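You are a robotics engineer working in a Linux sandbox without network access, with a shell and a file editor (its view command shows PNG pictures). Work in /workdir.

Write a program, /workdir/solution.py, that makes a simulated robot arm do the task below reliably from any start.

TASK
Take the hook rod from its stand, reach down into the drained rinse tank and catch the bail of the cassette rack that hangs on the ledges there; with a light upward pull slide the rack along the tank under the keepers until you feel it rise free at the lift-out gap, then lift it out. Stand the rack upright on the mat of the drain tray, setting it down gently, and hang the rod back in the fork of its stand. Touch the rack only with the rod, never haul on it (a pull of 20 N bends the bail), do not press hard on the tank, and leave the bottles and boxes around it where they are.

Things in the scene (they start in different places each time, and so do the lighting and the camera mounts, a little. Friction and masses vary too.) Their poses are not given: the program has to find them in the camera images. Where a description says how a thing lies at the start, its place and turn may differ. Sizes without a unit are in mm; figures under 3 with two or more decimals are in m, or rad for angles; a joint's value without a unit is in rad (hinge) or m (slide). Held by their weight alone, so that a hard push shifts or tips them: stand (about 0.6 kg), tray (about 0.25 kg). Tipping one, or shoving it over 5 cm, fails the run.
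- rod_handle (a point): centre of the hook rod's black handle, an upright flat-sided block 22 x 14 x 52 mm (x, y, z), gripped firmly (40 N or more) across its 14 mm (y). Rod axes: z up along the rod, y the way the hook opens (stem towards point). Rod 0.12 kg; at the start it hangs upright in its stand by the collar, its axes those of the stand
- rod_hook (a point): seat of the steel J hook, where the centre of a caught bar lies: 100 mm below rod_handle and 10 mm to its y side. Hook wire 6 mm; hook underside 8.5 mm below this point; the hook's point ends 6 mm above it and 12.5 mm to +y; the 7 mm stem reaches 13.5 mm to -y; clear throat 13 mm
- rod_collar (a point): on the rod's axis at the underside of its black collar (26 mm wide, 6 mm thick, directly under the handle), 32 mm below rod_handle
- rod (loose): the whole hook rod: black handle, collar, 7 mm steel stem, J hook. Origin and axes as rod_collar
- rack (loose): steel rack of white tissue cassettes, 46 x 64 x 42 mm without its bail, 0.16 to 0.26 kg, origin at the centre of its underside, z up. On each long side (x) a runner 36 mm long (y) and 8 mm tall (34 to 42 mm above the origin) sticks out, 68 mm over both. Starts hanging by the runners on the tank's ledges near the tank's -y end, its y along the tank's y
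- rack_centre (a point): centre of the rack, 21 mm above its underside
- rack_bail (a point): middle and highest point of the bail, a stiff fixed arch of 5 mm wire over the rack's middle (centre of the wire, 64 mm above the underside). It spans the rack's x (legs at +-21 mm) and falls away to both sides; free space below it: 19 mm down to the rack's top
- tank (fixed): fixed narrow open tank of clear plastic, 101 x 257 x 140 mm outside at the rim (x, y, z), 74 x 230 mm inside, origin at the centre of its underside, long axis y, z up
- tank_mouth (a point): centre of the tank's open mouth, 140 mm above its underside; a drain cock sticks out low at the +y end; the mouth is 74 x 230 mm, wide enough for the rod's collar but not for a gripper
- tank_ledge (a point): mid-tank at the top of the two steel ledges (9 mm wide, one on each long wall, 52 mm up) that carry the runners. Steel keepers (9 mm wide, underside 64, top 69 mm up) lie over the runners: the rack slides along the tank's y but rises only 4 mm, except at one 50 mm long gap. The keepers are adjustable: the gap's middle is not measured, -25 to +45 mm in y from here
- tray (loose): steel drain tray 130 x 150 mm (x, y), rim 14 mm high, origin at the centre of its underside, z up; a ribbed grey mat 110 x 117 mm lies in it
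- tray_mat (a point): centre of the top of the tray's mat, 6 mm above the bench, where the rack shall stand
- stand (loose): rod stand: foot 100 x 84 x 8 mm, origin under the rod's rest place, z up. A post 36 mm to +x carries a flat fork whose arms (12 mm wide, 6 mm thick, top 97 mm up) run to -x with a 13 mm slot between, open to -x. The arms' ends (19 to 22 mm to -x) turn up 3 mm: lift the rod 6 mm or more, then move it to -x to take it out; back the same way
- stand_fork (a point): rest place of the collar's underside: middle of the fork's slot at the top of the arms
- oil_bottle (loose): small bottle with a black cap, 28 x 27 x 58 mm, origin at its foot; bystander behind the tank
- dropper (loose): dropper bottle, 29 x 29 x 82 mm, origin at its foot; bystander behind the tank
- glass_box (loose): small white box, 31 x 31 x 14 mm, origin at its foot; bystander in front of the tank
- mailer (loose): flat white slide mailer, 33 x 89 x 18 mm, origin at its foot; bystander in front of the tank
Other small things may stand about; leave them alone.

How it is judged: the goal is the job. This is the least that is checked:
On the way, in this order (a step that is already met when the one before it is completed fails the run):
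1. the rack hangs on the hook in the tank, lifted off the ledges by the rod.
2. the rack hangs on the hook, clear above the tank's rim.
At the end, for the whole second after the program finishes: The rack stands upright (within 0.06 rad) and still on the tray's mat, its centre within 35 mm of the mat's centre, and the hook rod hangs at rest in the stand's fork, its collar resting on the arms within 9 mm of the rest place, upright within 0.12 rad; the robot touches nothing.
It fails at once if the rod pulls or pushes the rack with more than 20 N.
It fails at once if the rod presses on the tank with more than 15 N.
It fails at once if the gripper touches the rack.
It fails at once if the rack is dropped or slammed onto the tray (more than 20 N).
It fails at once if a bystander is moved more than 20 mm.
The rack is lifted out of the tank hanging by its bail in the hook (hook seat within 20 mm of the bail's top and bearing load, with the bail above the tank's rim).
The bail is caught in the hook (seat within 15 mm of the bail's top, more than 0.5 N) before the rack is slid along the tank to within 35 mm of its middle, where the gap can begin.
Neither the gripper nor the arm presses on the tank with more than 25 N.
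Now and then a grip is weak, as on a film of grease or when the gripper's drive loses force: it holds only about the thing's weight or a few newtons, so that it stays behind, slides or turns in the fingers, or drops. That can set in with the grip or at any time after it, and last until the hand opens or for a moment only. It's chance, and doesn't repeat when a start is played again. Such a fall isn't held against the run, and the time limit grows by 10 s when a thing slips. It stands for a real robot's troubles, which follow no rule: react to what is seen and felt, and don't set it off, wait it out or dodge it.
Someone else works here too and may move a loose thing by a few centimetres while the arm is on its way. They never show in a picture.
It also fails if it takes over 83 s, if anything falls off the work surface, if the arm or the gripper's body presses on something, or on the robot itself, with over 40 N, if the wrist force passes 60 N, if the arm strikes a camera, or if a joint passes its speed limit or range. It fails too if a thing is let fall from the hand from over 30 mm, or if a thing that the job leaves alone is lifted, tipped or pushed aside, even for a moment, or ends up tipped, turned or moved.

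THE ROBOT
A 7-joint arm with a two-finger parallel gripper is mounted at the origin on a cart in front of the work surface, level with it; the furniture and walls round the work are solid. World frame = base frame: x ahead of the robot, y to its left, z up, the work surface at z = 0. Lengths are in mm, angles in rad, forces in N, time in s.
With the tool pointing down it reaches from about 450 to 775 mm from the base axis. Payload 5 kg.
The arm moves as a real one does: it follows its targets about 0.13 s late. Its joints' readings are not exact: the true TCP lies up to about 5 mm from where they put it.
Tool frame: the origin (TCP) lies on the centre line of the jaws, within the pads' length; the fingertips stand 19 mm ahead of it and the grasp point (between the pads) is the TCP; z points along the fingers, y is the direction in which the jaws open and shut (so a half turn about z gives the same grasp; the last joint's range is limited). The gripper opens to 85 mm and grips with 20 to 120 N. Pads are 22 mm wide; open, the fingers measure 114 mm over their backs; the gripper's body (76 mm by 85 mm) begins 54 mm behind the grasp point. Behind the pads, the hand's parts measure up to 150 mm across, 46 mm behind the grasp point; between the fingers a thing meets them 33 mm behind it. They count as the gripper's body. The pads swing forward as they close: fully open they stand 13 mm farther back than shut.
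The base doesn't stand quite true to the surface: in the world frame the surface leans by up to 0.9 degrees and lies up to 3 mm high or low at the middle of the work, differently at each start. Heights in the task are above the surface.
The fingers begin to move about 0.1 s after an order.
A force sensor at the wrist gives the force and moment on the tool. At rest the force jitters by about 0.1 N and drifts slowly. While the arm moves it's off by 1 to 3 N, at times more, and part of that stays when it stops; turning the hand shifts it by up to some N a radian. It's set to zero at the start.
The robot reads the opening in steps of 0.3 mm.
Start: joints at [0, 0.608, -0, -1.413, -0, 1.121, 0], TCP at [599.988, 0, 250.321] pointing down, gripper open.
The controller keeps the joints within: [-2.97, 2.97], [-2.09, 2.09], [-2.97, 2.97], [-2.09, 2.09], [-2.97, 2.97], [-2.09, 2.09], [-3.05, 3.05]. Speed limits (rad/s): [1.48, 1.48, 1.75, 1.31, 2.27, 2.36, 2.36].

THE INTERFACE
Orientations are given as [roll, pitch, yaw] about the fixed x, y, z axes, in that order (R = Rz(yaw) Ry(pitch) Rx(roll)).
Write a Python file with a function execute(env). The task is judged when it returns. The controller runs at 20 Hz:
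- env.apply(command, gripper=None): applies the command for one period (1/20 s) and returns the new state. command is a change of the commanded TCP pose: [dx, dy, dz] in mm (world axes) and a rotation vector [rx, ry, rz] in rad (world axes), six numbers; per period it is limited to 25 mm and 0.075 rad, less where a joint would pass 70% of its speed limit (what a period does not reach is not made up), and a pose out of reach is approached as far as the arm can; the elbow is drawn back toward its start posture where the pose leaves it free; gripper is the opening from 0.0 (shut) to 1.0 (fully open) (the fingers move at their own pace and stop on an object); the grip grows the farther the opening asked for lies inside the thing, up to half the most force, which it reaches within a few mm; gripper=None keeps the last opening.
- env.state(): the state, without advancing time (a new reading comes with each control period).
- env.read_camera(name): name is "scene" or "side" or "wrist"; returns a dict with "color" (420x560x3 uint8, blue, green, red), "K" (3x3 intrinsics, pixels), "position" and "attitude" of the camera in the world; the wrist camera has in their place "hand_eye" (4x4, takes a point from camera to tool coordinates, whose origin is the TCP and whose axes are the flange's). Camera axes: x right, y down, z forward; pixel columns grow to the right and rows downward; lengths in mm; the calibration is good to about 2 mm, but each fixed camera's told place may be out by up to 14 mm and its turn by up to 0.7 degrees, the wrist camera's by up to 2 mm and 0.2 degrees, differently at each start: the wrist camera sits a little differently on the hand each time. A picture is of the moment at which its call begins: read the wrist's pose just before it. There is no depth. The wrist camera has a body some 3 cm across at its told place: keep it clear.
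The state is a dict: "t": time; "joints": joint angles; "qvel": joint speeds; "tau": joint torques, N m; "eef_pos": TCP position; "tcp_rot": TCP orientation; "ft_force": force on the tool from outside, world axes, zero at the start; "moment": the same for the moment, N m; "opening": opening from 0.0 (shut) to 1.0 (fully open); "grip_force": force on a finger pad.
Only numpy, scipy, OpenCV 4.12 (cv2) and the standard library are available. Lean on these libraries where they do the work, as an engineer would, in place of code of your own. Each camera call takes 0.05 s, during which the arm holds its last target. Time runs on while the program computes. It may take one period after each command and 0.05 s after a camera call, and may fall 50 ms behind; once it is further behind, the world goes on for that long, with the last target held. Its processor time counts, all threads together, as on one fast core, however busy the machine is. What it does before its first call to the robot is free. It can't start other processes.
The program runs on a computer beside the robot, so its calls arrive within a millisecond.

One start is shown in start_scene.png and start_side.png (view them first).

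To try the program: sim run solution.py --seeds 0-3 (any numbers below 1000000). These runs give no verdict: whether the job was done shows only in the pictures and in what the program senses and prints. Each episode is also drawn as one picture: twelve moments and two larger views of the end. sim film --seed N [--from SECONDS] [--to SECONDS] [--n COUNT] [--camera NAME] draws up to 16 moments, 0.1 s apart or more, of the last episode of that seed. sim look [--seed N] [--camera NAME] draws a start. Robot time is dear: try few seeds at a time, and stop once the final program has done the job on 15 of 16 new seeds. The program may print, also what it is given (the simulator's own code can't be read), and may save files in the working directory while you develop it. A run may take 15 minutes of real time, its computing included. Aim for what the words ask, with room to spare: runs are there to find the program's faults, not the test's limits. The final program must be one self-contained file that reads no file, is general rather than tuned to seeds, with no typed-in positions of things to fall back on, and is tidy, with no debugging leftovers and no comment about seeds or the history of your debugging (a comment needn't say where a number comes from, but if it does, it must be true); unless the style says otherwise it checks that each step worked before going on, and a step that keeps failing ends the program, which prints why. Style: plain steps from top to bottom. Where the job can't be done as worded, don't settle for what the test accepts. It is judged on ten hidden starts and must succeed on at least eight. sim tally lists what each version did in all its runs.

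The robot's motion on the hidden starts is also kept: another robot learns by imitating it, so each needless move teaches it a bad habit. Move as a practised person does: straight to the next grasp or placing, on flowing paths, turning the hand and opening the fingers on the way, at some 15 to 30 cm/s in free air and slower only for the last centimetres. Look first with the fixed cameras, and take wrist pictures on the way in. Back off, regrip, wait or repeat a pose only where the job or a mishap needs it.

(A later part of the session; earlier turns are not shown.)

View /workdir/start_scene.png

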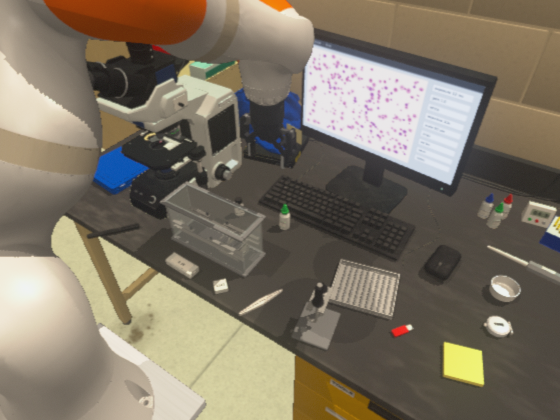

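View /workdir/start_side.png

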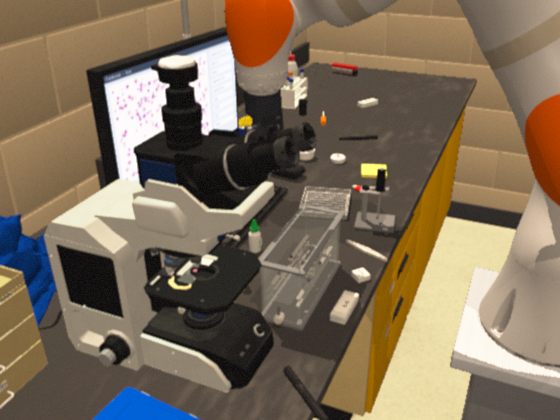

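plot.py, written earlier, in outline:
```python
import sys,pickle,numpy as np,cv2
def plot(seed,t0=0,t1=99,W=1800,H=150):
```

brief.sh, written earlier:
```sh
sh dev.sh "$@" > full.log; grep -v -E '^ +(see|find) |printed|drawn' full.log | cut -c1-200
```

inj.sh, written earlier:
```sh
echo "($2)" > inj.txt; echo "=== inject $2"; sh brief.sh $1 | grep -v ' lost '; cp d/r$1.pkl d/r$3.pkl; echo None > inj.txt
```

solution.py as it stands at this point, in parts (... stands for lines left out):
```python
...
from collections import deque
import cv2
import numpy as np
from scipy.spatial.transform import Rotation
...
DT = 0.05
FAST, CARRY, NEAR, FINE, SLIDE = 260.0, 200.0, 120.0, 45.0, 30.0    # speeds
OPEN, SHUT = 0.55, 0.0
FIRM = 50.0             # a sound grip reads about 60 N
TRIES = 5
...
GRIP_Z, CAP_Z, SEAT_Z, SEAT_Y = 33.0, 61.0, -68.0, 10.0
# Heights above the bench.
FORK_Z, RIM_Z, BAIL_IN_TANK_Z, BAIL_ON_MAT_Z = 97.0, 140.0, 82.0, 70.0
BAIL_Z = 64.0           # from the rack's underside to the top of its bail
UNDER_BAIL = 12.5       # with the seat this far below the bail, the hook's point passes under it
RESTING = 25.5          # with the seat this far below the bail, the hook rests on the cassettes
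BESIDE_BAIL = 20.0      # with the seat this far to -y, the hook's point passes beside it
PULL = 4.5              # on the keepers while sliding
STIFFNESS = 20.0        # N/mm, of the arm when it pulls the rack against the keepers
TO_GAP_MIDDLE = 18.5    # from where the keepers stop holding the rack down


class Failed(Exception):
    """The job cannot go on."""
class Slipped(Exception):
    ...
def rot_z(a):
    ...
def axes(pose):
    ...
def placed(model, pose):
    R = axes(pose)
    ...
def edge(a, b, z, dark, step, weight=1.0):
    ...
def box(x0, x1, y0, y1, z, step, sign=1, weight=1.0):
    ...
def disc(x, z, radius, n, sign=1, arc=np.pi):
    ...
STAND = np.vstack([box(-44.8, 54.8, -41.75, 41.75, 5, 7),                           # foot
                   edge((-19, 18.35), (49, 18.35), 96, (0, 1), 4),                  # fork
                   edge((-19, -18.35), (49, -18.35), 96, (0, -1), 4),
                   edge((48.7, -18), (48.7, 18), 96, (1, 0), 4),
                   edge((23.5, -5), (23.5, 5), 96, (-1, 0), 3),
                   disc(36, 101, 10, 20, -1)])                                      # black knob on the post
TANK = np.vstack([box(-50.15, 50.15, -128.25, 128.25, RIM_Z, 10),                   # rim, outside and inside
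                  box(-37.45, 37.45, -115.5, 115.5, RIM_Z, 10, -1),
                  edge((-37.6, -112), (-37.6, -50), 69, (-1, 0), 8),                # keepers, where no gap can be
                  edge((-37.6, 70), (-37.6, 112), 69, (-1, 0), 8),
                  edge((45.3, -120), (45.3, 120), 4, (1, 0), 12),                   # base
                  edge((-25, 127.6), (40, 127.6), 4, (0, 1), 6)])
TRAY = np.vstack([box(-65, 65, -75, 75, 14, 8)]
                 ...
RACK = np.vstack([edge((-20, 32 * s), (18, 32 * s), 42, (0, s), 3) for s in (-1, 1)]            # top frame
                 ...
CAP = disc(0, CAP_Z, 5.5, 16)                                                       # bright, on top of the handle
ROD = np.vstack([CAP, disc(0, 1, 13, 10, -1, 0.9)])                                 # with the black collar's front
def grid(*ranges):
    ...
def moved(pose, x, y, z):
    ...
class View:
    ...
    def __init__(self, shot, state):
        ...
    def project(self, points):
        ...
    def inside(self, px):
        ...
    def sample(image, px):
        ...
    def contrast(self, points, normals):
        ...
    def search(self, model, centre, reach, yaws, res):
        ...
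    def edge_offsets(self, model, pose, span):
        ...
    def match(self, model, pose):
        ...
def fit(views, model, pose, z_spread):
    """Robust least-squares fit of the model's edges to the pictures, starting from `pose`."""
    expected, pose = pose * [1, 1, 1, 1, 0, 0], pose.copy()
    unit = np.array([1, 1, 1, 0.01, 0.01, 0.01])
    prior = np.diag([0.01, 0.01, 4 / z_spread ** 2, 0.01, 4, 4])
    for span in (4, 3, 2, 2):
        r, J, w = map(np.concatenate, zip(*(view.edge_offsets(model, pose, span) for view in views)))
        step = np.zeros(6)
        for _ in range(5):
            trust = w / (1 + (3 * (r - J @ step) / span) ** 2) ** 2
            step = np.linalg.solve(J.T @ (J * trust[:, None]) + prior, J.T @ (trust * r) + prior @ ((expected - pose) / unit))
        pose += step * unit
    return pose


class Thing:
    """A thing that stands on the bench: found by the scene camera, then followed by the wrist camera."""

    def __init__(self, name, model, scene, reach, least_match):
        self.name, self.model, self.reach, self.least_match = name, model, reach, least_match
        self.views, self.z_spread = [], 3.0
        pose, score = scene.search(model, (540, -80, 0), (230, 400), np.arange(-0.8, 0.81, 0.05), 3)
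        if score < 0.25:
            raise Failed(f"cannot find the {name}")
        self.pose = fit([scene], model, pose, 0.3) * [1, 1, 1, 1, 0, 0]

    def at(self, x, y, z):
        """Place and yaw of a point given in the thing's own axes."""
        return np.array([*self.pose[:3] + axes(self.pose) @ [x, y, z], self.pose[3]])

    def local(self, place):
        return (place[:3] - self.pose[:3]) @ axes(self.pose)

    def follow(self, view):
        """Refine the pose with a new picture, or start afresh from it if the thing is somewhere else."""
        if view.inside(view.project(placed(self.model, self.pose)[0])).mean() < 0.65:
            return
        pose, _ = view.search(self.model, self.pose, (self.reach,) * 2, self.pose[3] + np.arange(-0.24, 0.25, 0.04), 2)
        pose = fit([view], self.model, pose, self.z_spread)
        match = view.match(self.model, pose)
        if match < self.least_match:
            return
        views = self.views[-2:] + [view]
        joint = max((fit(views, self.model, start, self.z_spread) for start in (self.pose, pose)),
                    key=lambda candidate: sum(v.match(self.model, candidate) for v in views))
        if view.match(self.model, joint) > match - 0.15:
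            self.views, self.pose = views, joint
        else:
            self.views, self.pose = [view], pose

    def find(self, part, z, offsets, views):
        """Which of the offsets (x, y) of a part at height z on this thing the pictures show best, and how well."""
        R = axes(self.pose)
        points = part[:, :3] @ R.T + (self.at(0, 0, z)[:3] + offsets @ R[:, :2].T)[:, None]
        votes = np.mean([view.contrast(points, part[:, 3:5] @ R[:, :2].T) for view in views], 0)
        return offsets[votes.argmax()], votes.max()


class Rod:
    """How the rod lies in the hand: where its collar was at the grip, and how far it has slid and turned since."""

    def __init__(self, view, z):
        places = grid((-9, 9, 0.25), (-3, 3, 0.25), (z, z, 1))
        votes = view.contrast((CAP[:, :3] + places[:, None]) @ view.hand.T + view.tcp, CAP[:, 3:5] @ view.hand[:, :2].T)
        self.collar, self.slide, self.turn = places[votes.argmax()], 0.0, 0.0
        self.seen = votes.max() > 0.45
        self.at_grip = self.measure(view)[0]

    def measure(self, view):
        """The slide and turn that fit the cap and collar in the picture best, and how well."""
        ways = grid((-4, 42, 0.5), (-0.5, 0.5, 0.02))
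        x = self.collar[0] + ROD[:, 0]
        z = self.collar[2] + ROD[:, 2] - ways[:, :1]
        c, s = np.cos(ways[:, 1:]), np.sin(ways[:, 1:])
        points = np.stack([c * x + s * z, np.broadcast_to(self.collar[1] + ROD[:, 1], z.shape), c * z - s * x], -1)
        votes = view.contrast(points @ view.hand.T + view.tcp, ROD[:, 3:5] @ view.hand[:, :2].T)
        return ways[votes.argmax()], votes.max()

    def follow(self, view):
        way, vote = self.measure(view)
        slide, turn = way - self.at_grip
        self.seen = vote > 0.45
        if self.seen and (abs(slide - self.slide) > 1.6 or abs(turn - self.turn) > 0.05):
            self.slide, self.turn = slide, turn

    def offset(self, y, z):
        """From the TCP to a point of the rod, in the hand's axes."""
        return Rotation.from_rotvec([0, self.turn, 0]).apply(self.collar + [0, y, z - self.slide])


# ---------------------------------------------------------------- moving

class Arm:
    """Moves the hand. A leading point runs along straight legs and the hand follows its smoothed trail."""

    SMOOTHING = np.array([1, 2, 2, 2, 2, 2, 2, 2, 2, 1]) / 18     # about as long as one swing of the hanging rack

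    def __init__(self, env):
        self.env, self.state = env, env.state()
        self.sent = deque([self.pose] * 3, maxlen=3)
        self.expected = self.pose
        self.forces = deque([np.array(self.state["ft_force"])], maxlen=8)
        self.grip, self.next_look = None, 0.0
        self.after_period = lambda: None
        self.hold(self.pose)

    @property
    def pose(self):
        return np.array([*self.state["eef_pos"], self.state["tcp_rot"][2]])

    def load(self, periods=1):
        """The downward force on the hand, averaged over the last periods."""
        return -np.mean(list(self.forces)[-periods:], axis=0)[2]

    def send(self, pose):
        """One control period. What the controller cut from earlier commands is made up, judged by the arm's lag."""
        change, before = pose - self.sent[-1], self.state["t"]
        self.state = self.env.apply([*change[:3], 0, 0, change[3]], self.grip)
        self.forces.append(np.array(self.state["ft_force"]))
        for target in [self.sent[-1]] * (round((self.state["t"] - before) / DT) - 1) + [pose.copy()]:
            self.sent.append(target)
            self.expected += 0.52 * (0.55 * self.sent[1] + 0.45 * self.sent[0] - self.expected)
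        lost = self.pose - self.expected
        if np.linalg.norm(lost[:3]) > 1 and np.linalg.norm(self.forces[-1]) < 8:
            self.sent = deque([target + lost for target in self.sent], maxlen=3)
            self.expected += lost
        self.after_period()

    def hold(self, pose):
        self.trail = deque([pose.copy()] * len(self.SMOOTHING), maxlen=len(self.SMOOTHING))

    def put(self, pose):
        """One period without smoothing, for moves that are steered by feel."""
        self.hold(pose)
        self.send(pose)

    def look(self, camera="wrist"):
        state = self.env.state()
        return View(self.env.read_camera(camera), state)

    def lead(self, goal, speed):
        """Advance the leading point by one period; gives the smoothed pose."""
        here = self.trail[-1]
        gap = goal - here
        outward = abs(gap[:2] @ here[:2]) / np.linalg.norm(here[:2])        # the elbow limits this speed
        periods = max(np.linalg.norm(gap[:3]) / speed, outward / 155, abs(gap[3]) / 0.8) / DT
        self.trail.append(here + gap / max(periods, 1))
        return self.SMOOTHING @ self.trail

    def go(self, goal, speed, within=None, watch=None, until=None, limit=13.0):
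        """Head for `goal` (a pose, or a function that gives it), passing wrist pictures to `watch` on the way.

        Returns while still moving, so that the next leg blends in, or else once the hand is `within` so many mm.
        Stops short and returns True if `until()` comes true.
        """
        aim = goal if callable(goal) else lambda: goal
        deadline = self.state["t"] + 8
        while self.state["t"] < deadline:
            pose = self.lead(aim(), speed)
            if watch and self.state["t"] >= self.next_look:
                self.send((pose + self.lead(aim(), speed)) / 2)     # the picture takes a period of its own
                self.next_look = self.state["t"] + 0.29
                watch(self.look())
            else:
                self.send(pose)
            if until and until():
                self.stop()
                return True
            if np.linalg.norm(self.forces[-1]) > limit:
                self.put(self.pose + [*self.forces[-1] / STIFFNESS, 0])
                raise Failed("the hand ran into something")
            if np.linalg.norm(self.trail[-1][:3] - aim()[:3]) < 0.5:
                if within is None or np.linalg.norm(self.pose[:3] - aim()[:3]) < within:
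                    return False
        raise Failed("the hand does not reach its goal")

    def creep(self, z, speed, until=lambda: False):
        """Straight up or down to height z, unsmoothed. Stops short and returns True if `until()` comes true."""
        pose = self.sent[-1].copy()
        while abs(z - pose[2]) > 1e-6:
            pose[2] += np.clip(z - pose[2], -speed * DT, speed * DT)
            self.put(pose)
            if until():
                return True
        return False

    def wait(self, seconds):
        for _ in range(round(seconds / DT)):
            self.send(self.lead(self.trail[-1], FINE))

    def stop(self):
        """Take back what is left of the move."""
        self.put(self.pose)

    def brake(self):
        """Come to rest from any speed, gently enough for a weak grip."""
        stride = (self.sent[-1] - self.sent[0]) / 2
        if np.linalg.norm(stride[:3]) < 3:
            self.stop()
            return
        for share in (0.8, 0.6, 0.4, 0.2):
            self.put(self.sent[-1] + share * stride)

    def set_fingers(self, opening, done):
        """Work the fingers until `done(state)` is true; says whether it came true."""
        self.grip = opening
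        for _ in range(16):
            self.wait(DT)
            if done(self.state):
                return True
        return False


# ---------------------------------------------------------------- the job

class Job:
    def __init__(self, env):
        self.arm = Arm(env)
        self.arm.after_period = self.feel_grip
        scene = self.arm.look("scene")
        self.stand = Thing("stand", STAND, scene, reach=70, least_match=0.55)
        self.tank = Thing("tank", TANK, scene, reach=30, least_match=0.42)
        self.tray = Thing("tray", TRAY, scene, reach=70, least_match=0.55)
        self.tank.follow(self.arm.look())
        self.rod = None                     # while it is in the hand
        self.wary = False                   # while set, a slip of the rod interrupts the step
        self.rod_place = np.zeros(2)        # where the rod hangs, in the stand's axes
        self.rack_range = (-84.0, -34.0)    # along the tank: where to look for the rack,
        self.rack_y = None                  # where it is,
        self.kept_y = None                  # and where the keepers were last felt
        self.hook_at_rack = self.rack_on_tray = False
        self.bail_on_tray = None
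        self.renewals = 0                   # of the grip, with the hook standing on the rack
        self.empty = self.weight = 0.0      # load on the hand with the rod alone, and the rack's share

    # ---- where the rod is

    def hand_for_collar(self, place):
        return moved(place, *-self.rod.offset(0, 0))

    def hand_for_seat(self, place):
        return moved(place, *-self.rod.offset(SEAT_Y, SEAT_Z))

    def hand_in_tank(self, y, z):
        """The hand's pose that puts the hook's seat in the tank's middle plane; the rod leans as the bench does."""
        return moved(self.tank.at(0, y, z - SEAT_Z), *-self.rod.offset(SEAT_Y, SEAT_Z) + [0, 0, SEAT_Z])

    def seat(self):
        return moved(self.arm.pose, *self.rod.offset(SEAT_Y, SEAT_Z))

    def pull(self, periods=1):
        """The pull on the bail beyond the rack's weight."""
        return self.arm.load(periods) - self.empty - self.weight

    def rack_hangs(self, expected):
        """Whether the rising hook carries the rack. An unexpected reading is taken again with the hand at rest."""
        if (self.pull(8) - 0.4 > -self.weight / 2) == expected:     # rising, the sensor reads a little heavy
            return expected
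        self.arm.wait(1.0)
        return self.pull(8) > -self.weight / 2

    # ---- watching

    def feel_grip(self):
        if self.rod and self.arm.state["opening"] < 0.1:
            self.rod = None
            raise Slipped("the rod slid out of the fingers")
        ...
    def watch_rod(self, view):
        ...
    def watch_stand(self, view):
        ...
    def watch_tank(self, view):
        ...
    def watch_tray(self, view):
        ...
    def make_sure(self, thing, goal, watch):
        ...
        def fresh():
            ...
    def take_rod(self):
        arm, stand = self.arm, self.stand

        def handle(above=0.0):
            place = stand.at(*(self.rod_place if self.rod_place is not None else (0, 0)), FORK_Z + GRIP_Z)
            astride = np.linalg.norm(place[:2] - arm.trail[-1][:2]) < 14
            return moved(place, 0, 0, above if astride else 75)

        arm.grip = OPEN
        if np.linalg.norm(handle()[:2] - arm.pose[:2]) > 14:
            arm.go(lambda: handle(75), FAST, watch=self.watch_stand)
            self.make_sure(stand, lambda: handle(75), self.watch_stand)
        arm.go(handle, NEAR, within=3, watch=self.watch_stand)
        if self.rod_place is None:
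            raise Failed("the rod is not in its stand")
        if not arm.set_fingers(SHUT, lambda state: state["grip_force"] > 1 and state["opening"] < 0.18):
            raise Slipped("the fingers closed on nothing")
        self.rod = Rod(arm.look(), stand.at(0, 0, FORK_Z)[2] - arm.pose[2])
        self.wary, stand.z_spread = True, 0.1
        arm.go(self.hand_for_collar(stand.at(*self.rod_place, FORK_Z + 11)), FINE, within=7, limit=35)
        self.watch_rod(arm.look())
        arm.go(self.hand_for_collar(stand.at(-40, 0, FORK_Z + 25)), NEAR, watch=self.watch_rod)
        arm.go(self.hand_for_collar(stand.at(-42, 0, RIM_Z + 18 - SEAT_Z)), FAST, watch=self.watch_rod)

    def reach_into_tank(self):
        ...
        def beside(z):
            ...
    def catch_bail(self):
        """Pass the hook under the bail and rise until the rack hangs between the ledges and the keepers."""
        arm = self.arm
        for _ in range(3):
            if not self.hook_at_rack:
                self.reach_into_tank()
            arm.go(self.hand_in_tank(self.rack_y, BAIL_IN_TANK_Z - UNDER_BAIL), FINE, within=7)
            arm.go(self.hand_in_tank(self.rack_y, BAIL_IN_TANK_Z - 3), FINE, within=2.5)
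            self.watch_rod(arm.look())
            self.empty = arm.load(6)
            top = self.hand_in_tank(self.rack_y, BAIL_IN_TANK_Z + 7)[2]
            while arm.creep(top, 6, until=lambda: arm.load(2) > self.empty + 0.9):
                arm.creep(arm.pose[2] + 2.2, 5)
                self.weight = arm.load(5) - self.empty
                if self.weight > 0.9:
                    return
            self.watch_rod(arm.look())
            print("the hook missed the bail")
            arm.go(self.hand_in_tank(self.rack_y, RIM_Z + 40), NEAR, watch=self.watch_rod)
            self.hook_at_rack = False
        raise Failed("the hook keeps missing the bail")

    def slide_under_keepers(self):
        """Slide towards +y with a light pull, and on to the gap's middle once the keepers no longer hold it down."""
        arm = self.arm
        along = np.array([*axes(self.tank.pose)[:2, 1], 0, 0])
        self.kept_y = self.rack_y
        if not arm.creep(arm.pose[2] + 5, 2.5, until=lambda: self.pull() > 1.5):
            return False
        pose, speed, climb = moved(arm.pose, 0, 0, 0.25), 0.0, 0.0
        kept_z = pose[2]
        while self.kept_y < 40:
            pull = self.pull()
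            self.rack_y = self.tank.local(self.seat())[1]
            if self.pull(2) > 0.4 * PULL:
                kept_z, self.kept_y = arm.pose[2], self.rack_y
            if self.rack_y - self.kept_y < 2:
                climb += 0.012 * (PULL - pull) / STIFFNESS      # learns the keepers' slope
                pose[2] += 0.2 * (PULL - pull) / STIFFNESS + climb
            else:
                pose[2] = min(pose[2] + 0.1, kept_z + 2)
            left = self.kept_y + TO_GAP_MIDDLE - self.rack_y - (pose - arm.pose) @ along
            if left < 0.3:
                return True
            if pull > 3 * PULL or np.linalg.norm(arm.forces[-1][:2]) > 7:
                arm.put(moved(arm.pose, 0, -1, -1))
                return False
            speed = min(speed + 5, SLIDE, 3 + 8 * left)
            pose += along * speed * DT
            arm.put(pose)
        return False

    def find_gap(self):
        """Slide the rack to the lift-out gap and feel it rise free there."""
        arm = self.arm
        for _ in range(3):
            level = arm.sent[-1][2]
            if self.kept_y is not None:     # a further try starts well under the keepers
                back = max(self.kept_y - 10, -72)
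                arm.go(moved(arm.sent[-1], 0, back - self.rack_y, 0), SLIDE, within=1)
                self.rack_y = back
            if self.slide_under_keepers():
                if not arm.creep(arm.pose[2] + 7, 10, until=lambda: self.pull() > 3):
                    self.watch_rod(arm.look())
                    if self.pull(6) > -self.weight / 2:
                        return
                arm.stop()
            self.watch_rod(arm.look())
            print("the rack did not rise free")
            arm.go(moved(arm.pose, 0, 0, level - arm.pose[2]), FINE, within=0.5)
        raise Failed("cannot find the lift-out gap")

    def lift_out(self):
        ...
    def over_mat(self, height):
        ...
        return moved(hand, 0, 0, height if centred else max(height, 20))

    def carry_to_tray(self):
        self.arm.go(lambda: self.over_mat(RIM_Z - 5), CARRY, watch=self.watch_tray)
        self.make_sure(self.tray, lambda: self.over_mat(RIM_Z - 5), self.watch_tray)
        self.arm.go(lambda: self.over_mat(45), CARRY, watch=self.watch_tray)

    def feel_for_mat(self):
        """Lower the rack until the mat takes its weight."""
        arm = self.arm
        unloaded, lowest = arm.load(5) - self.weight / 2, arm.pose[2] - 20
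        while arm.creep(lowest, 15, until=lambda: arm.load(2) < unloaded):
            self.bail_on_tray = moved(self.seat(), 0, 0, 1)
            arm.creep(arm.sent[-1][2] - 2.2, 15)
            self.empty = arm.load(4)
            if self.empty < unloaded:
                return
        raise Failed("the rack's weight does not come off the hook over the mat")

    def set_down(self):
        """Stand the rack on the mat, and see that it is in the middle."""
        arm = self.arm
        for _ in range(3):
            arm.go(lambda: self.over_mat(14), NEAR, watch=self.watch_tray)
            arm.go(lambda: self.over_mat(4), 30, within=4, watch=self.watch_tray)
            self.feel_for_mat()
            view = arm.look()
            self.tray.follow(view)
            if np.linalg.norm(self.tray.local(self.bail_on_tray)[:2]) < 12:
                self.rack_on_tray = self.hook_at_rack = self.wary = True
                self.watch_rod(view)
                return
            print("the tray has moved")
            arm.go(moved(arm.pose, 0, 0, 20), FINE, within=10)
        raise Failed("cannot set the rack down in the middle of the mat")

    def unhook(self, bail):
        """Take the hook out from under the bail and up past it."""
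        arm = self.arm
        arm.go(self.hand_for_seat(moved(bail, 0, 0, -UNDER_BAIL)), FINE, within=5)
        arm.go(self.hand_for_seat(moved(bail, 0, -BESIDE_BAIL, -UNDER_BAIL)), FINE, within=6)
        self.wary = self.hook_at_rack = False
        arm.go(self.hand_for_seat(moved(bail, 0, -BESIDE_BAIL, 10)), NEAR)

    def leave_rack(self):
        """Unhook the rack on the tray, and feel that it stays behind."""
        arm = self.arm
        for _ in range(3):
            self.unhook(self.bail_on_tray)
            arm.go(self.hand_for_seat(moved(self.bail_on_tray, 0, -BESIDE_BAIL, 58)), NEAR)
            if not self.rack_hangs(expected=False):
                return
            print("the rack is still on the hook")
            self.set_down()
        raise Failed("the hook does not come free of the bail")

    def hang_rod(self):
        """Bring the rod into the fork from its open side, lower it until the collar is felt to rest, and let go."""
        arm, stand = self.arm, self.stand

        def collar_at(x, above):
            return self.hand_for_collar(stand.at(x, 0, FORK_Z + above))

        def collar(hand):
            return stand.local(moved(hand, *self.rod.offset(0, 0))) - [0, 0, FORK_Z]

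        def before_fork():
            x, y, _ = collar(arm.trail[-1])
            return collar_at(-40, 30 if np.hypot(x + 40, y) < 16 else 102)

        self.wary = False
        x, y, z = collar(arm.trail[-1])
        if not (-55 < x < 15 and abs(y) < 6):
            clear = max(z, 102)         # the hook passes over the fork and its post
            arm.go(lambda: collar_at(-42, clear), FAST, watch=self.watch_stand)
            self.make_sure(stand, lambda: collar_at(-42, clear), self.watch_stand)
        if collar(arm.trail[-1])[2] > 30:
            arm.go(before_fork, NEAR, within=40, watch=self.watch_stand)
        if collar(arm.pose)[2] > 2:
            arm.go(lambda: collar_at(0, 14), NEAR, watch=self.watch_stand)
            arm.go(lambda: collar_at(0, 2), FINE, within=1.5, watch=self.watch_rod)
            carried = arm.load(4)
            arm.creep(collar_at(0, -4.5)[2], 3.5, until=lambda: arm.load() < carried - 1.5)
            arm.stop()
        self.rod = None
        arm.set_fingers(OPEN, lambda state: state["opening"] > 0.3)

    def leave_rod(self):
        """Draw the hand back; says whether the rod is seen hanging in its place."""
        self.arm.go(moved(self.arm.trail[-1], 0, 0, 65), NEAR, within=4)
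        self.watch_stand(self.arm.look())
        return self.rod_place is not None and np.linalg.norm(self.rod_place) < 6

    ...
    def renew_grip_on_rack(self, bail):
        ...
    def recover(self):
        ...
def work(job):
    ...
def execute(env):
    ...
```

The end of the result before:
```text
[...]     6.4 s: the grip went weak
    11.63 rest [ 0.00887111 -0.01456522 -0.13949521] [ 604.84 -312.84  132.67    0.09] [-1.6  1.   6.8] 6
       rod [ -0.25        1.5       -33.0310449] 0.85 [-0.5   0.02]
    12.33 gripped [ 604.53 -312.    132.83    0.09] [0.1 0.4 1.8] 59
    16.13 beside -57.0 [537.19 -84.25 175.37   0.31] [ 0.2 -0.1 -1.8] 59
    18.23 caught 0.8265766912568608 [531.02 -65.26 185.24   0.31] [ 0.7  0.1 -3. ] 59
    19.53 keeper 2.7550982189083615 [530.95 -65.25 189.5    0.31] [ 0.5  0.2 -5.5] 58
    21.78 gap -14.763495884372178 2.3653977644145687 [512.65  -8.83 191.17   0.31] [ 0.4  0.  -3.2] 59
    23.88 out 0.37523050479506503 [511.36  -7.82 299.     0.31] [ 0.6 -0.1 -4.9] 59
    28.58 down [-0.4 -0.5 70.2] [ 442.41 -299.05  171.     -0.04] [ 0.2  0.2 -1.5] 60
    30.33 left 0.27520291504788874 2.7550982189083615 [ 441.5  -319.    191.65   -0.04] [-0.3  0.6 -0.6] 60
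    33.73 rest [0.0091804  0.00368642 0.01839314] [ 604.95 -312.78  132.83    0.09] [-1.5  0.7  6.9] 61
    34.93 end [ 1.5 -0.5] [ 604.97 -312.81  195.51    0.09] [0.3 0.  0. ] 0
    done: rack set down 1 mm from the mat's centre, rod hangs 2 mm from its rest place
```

```bash
cd /workdir; python3 - <<'E'
from plot import *
np.set_printoptions(precision=2,suppress=True,linewidth=200)
log,p=pickle.load(open('d/ri1.pkl','rb'))
for l in log:
    if 15.9<l['t']<18.3: print(round(l['t'],2),l['eef_pos'],l['ft_force'],round(l['grip_force'],1))
cv2.imwrite('t.png',plot('i1',15,30));cv2.imwrite('t2.png',pics('i1',16.5,30,7))
E
```

View /workdir/t2.png

View /workdir/t.png

```text
15.93 [ 603.6  -228.99  258.39] [-0.65  0.03 -3.22] 59.1
15.97 [ 603.66 -229.15  249.39] [ 0.35  0.54 -2.18] 59.1
16.07 [ 603.57 -229.32  232.58] [-0.9   0.63 -3.37] 59.1
16.12 [ 603.74 -229.46  225.94] [-0.54 -0.23 -2.32] 59.1
16.18 [ 603.77 -229.54  218.97] [-0.52 -0.08 -3.95] 59.1
16.23 [ 603.74 -229.61  212.72] [-0.45  0.35 -3.04] 59.1
16.27 [ 603.75 -229.66  207.37] [-0.24 -0.22 -3.07] 59.1
16.32 [ 603.79 -229.69  202.75] [ 0.03  0.09 -2.42] 59.1
16.43 [ 603.74 -229.71  195.21] [-0.51 -0.07 -3.83] 59.1
16.48 [ 603.8  -229.73  192.62] [-0.21  0.41 -3.67] 59.1
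16.52 [ 603.82 -229.74  190.19] [-0.56 -0.   -3.66] 59.1
16.57 [ 603.81 -229.75  188.23] [-0.32  0.67 -3.52] 59.1
16.62 [ 603.81 -229.75  186.69] [-0.61  0.75 -3.19] 59.1
16.68 [ 603.82 -229.75  185.46] [-0.41 -0.04 -2.64] 59.1
16.77 [ 603.81 -229.77  183.61] [-0.41  0.15 -2.62] 59.1
16.82 [ 603.82 -229.78  183.  ] [-0.53  0.14 -2.34] 59.1
16.88 [ 603.83 -229.78  182.35] [-0.63  0.12 -2.48] 59.1
16.93 [ 603.84 -229.78  181.65] [-0.25 -0.02 -2.45] 59.1
16.98 [ 603.83 -229.78  180.92] [-0.74  0.02 -2.72] 59.1
17.07 [ 603.81 -229.77  179.68] [-0.65 -0.06 -3.19] 59.1
17.12 [ 603.82 -229.78  179.38] [-0.62 -0.   -3.18] 59.1
17.18 [ 603.83 -229.78  179.11] [-0.46 -0.24 -3.21] 59.1
17.23 [ 603.84 -229.78  178.72] [-0.64  0.17 -3.2 ] 59.1
17.27 [ 603.83 -229.79  178.17] [-0.59 -0.25 -3.24] 59.1
17.32 [ 603.83 -229.79  177.47] [-0.84  0.23 -1.57] 59.3
17.38 [ 603.85 -229.79  176.73] [-0.67  0.55 -0.89] 59.3
17.43 [ 603.85 -229.79  175.91] [-0.84  0.26 -0.98] 59.3
17.48 [ 603.83 -229.79  175.06] [-0.74  0.11 -0.92] 59.3
17.52 [ 603.82 -229.83  174.2 ] [-0.49  0.32 -0.82] 59.3
17.57 [ 603.8  -229.97  173.37] [-0.39  0.26 -1.08] 59.3
17.62 [ 603.79 -230.3   172.66] [-0.5   0.42 -1.31] 59.3
17.68 [ 603.76 -230.85  172.12] [-0.7  -0.02 -1.17] 59.3
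17.73 [ 603.73 -231.63  171.78] [-0.76 -0.11 -1.68] 59.3
17.77 [ 603.7  -232.65  171.61] [-0.98  0.32 -1.36] 59.3
17.82 [ 603.69 -233.94  171.53] [-0.59 -0.08 -1.69] 59.3
17.88 [ 603.66 -235.48  171.49] [-1.12  0.88 -1.77] 59.3
17.93 [ 603.6  -237.22  171.46] [-0.89  0.86 -0.77] 59.4
17.98 [ 603.55 -239.17  171.45] [-0.19  0.34 -0.63] 1.4
18.02 [ 603.5  -240.99  171.44] [-0.29 -1.52 -0.32] 0.2
18.07 [ 603.51 -241.21  171.44] [-0.79 -0.58 -0.29] 0.2
18.12 [ 603.52 -240.34  171.45] [-0.88  0.15 -0.4 ] 0.1
18.18 [ 603.54 -239.7   171.45] [-0.37  0.06  0.26] 0.6
18.27 [ 603.55 -239.3   171.45] [-0.67  0.26 -0.05] 0.5
```

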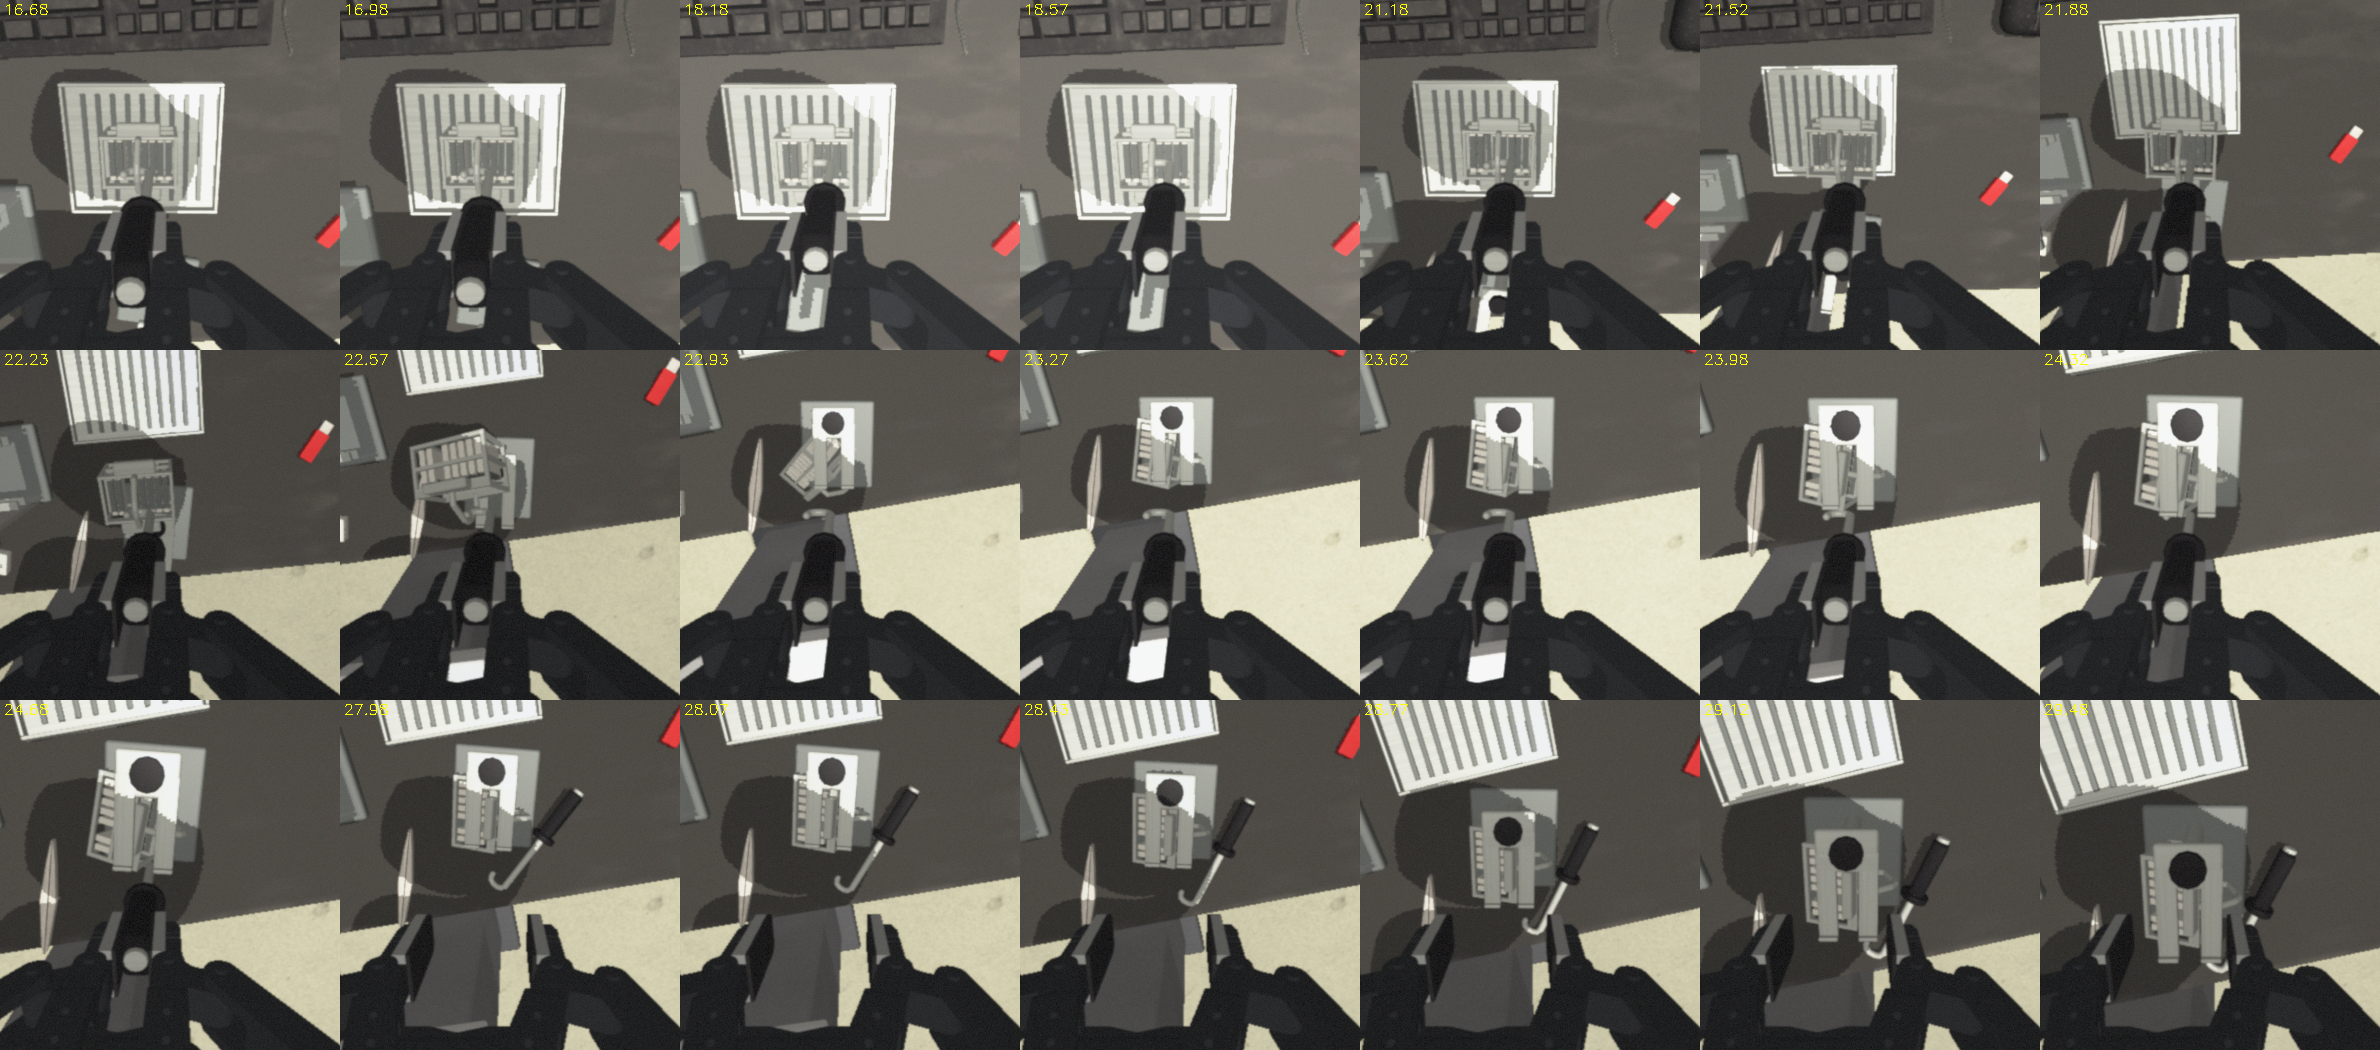

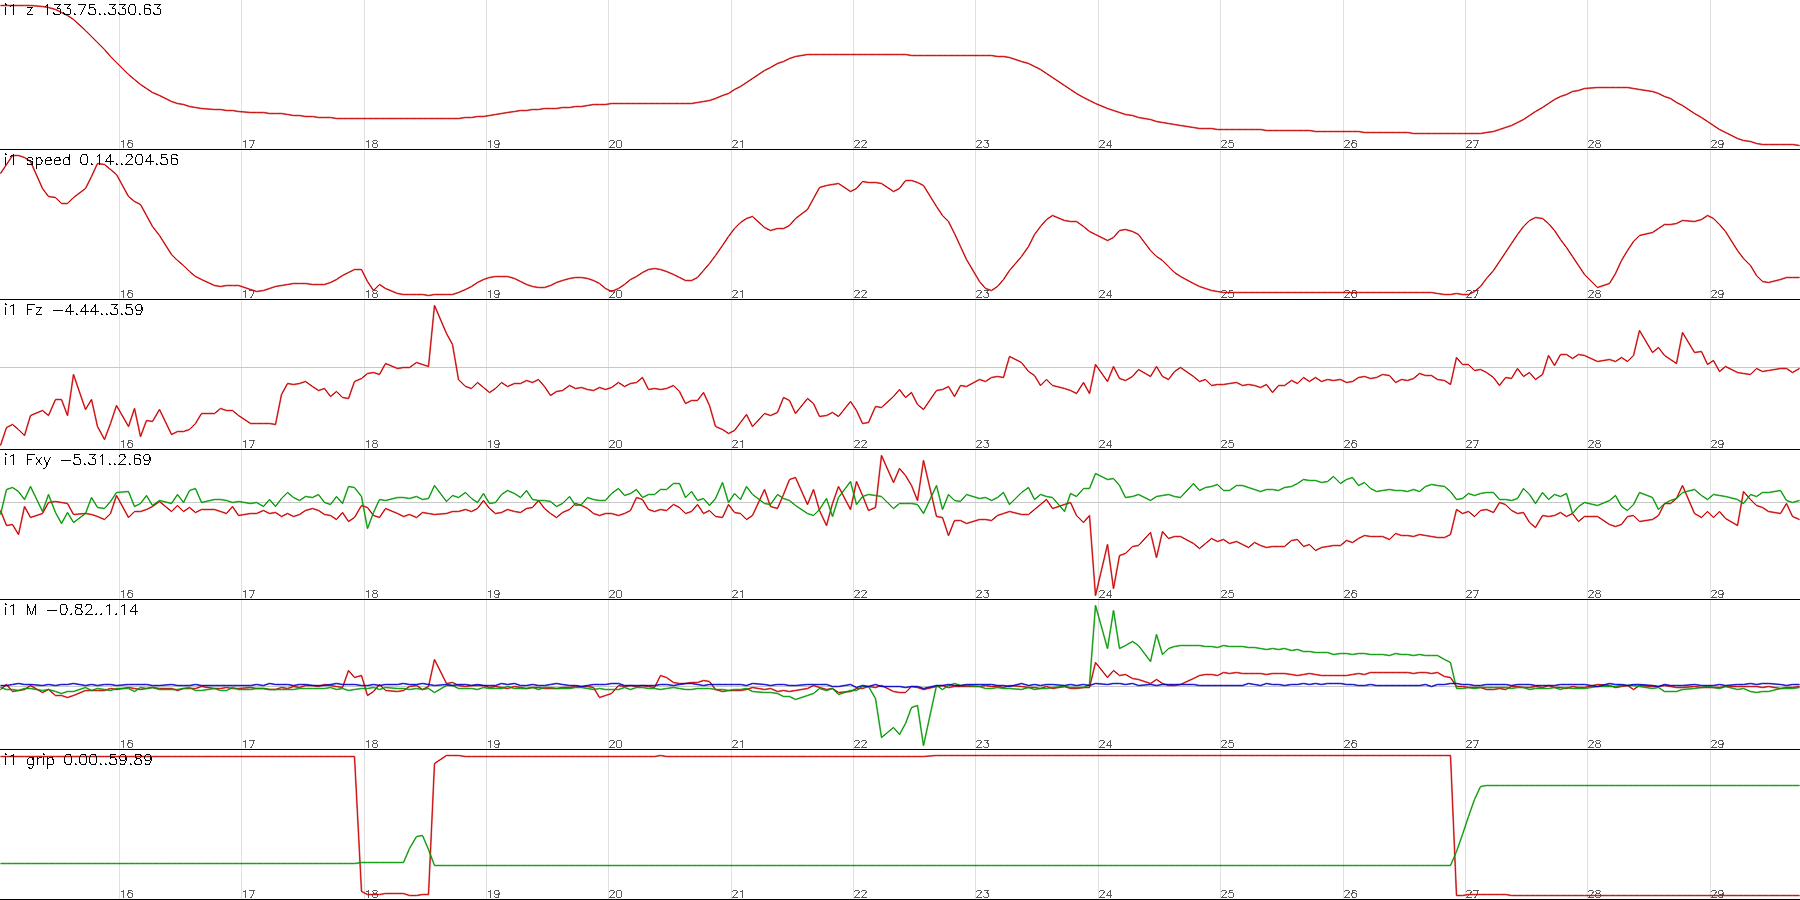

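```bash
cd /workdir; python3 - <<'E'
s=open('dev_solution.py').read()
def rep(a,b,n=1):
    global s
    assert s.count(a)==n,(s.count(a),a);s=s.replace(a,b)
def between(a,b,t):
    global s
    i=s.index(a);j=s.index(b,i);s=s[:i]+t+s[j:]
rep('maxlen=8)','maxlen=16)')
rep('''    def load(self, periods=1):
        """The downward force on the hand, averaged over the last periods."""
        return -np.mean(list(self.forces)[-periods:], axis=0)[2]
''','''    def load(self, periods=1, ago=0):
        """The downward force on the hand, averaged over some periods that ended `ago` periods back."""
        return -np.mean(list(self.forces)[::-1][ago:ago + periods], axis=0)[2]
''')
rep('''        self.empty = self.weight = 0.0      # load on the hand with the rod alone, and the rack's share
''','''        self.empty = self.hanging = 0.0     # load on the hand without and with the rack
''')
between("    def pull(self","    # ---- watching",'''    # ---- what the hook carries

    def weight(self):
        return np.clip(self.hanging - self.empty, *RACK_WEIGHT)

    def pull(self, periods=1):
        """The pull on the bail beyond the rack's weight."""
        return self.arm.load(periods) - self.hanging

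    def at_keepers(self):
        return self.arm.load() > self.empty + RACK_WEIGHT[1] + 1.4

    def rack_hangs(self, expected):
        """Whether the rising hook carries the rack. An unexpected reading is taken again with the hand at rest."""
        least = -self.weight() * (0.7 if expected else 0.4)
        if (self.pull(8) - 0.4 > least) == expected:        # rising, the sensor reads a little heavy
            return expected
        self.arm.wait(1.0)
        return self.pull(8) > least

''')
rep("PULL = 4.5 ","RACK_WEIGHT = (1.6, 2.6)\nPULL = 4.5 ")
between("            top = self.hand_in_tank(self.rack_y","            self.watch_rod(arm.look())\n            print(\"the hook missed",'''            bail = self.hand_in_tank(self.rack_y, BAIL_IN_TANK_Z)[2]
            if arm.creep(bail + 2.5, 6, until=lifting):
                self.say("caught", arm.pose[2] - bail)  #D
                arm.creep(min(arm.pose[2] + 2.2, bail + 3), 5, until=self.at_keepers)
                return
            if arm.creep(bail + 8, 2.5, until=lifting):
                self.say("caught late", arm.pose[2] - bail)  #D
                return
''')
rep('''ledges and the keepers."""
        arm = self.arm
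''','''ledges and the keepers."""
        arm = self.arm

        def lifting():
            return arm.load(2) > self.empty + 0.9

''')
rep('''        if not arm.creep(arm.pose[2] + 5, 2.5, until=lambda: self.pull() > 1.5):
            return False
''','''        top = self.hand_in_tank(self.rack_y, BAIL_IN_TANK_Z + 9)[2]
        if not (self.at_keepers() or arm.creep(top, 2.5, until=self.at_keepers)):
            return False
        self.hanging = arm.load(11, ago=3)
''')
rep('''self.say("keeper", self.weight)''','''self.say("keeper", self.hanging - self.empty, arm.pose[2] - top + 9)''')
rep("if self.pull(6) > -self.weight / 2:","if self.rack_hangs(expected=True):")
between("    def feel_for_mat","    def set_down",'''    def feel_for_mat(self):
        """Lower the rack through the mat's height; says whether its weight was felt to come off the hook.

        The force reading wanders, so the touch is taken as the best single step in all readings on the way down.
        """
        arm = self.arm
        mat = self.over_mat(0, centring=False)[2]
        seats, loads = [], []

        def note():
            seats.append(self.seat())
            loads.append(arm.load())

        for depth in (8, 16):
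            arm.creep(mat - depth, 18, until=note)
            n = len(loads)
            k = max(range(2, n - 2), key=lambda i: (np.mean(loads[:i]) - np.mean(loads[i:])) * np.sqrt(i * (n - i)))
            self.say("step", np.round(loads, 1), k)  #D
            if np.mean(loads[:k]) - np.mean(loads[k:]) > 0.6 * self.weight():
                self.hanging, self.empty = np.mean(loads[:k]), np.mean(loads[k:])
                self.bail_on_tray = seats[k - 1]
                return True
        return False

''')
rep("mat = self.over_mat(0, centring=False)[2]","mat = self.hand_for_seat(self.tray.at(0, 0, BAIL_ON_MAT_Z))[2]")
rep('''            arm.go(lambda: self.over_mat(4), 30, within=4, watch=self.watch_tray)
            self.feel_for_mat()
''','''            arm.go(lambda: self.over_mat(5), 30, within=4, watch=self.watch_tray)
            if not self.feel_for_mat():
                raise Failed("the rack's weight does not come off the hook over the mat")
''')
rep("arm.go(moved(arm.pose, 0, 0, 20), FINE, within=10)","arm.go(moved(arm.pose, 0, 0, 26), FINE, within=8)")
between("    def leave_rack","    def hang_rod",'''    def leave_rack(self):
        """Unhook the rack on the tray, and feel that it stays behind."""
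        arm = self.arm

        def beside(z):
            return self.hand_for_seat(moved(self.bail_on_tray, 0, -BESIDE_BAIL, z))

        for _ in range(2):
            self.unhook(self.bail_on_tray)
            arm.go(beside(58), NEAR)
            self.say("left", self.pull(8), self.weight())  #D
            if not self.rack_hangs(expected=False):
                return
            print("the rack may still be on the hook")
            arm.go(beside(7), NEAR, within=2)
            if not self.feel_for_mat():
                arm.go(beside(58), NEAR)
                return
        raise Failed("the hook does not come free of the bail")

''')
rep('''says whether the rod is seen hanging in its place."""''','''says whether the rod hangs in its place."""''')
rep('''        return self.rod_place is not None and np.linalg.norm(self.rod_place) < 6''','''        if self.rod_place is None:
            raise Failed("the rod is not to be seen in the fork")
        return np.linalg.norm(self.rod_place) < 6''')
open('dev_solution.py','w').write(s)
E
sh inj.sh 12 18.2,99,13.95,0 i1; sh brief.sh 14 16
```

```text
=== inject 18.2,99,13.95,0
seed 12: ran (27.92 s, 0.12 s of it while the program computed)
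  peaks (forces smoothed over 0.04 s; joint_speed as a share of its limit): {'wrist_N': 9.8, 'joint_speed': 0.48}
       rod [ -0.5          0.75       -33.06842976] 0.87 [0. 0.]
    2.88 gripped [ 424.99 -224.62  133.81   -0.18] [-0.6  0.7  7. ] 59
    6.67 beside -53.5 [520.28 -56.33 177.92  -0.  ] [-0.5 -0.1 -0.8] 58
    8.88 caught 1.4003608165492096 [520.19 -36.33 187.05  -0.  ] [-0.9  0.2 -3.1] 58
    10.22 keeper 1.6453340996658128 5.426799966507787 [520.13 -36.32 191.07  -0.  ] [-0.1  0.3 -6.5] 58
    11.88 gap -29.251456541700676 -12.189597776356097 [520.1    4.89 192.28  -0.  ] [-0.3  0.3 -3.1] 59
    13.97 out 0.3107829362906944 [517.73   6.55 300.16  -0.  ] [ 0.3  0.4 -4.4] 59
    17.57 step [2.6 2.5 2.5 2.5 2.7 3.1 3.  3.1 3.4 2.9 1.5 1.4 0.9 1.  0.9 0.7 1.2] 10 [ 603.96 -229.81  171.48   -0.03] [-0.4  0.1 -1.2] 59
    17.57 down [ 0.   0.1 69.6] [ 603.96 -229.81  171.48   -0.03] [-0.4  0.1 -1.2] 59
    18.4 s: the grip went weak
       rod moved 14.0 0.0 0.89226216
    21.48 left -1.4632982491350504 1.7433585535847422 [ 603.38 -249.78  209.06   -0.03] [ 0.3  0.4 -0.8] 60
    25.38 rest [ 0.00700787  0.00992494 -0.01333515] [ 425.95 -225.89  147.78   -0.18] [-2.5  1.7 11.6] 62
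    26.57 end [1.5 0. ] [ 425.98 -225.92  210.46   -0.18] [-0.7  0.3  0.8] 0
    done: rack set down 0 mm from the mat's centre, rod hangs 2 mm from its rest place
seed 14: ran (25.7 s, 0.15 s of it while the program computed)
  peaks (forces smoothed over 0.04 s; joint_speed as a share of its limit): {'wrist_N': 8.3, 'joint_speed': 0.41}
       rod [ -1.           0.25       -33.13320121] 0.78 [ 0.5  -0.02]
    2.9 gripped [ 590.6  -290.85  133.88   -0.12] [-0.4  0.   4.1] 59
    6.7 beside -56.5 [ 571.56 -116.32  176.32    0.28] [ 0.1  0.8 -1.3] 58
    8.7 caught 0.19557312482291422 [565.96 -97.11 185.32   0.28] [-0.2  0.3 -2.7] 58
    10.0 keeper 1.6254579830223044 4.4466547852752285 [565.92 -97.1  189.57   0.28] [-0.2  0.3 -5.4] 58
    12.55 gap -4.973451675210226 12.143528096507877 [547.17 -31.41 190.65   0.28] [ 0.6  0.4 -3.8] 59
    14.65 out 0.7937236419016167 [544.25 -30.01 299.38   0.28] [-0.2 -0.7 -3.7] 59
    18.35 step [3.1 3.4 2.8 3.1 3.1 3.  3.2 2.9 2.9 1.3 1.7 1.6 1.2 1.4 1.4 1.7] 9 [ 434.89 -271.95  167.1     0.01] [-0.1  0.  -1.7] 59
    18.35 down [-0.4 -0.  70. ] [ 434.89 -271.95  167.1     0.01] [-0.1  0.  -1.7] 59
    19.8 left -0.9527379753949763 1.6 [ 434.96 -291.9   190.76    0.01] [-0.6  0.8 -1.9] 59
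    23.15 rest [ 0.03378683 -0.01005757  0.02476938] [ 592.4  -291.29  133.91   -0.12] [-0.9  0.7  6.9] 60
    24.35 end [2. 0.] [ 592.4  -291.28  196.6    -0.12] [-0.7 -0.2  0.7] 0
    done: rack set down 0 mm from the mat's centre, rod hangs 2 mm from its rest place
seed 16: ran (29.91 s, 0.16 s of it while the program computed)
  peaks (forces smoothed over 0.04 s; joint_speed as a share of its limit): {'wrist_N': 7.84, 'joint_speed': 0.53}; upsets: ['tray was moved 20 mm at 1.6 s']
       rod [ -1.           1.         -33.11646363] 0.79 [0. 0.]
    3.01 gripped [ 433.23 -279.46  137.65   -0.13] [0.  0.3 6.9] 60
    3.3 s: the grip went weak
    3.36 rest [-0.12730117  1.12316942  0.96291636] [ 433.32 -279.59  138.61   -0.13] [ 0.2 -0.1 -1. ] 30
       rod [ -0.5          1.         -33.18088511] 0.78 [0. 0.]
    4.11 gripped [ 432.8  -278.8   137.72   -0.13] [-0.8  1.   8.4] 59
    8.11 beside -54.5 [526.12 -59.61 180.34  -0.  ] [ 0.1 -0.5 -2.1] 58
    8.8 s: the grip went weak
       rod moved 3.5 0.0 0.8280605
    11.31 renewed 3.5 0.0 [526.69 -39.89 177.54  -0.  ] [ 0.3 -0.2 -1.6] 60
    13.01 caught 1.9852913321473125 [526.07 -39.59 193.38  -0.  ] [-0.2  0.1 -2.9] 60
    14.51 keeper 1.336146016561359 6.070286111459637 [526.04 -39.6  197.46  -0.  ] [ 0.1 -0.  -5.5] 60
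    15.86 gap -39.14691251341711 -22.05153649948234 [526.12  -7.37 198.59  -0.  ] [-0.2  0.3 -2.8] 60
    17.96 out 0.34792878300376406 [525.29  -5.37 305.88  -0.  ] [ 0.  -0.2 -3.4] 60
    22.06 step [2.3 2.6 2.8 2.9 2.9 3.  2.9 2.8 0.8 0.9 1.2 1.1 0.9 1.  0.9 1.1 1.5] 8 [ 604.16 -331.57  176.05    0.29] [-0.5 -0.2 -1.5] 60
    22.06 down [-0.1 -0.2 71.3] [ 604.16 -331.57  176.05    0.29] [-0.5 -0.2 -1.5] 60
    23.51 left -1.3603590144370128 1.7359252688560076 [ 609.87 -350.7   201.44    0.29] [-0.3 -0.4 -1.3] 60
       lost 24.3583 [ 1.  -0.4  0.1  0. ]
    27.36 rest [-0.25604708  0.16224524  0.57695052] [ 432.26 -280.61  141.77   -0.13] [-1.8  1.1  9.8] 61
    28.56 end [0.5 0. ] [ 432.07 -280.48  204.38   -0.13] [-0.7 -0.3  0.3] 0
    done: rack set down 0 mm from the mat's centre, rod hangs 0 mm from its rest place
```

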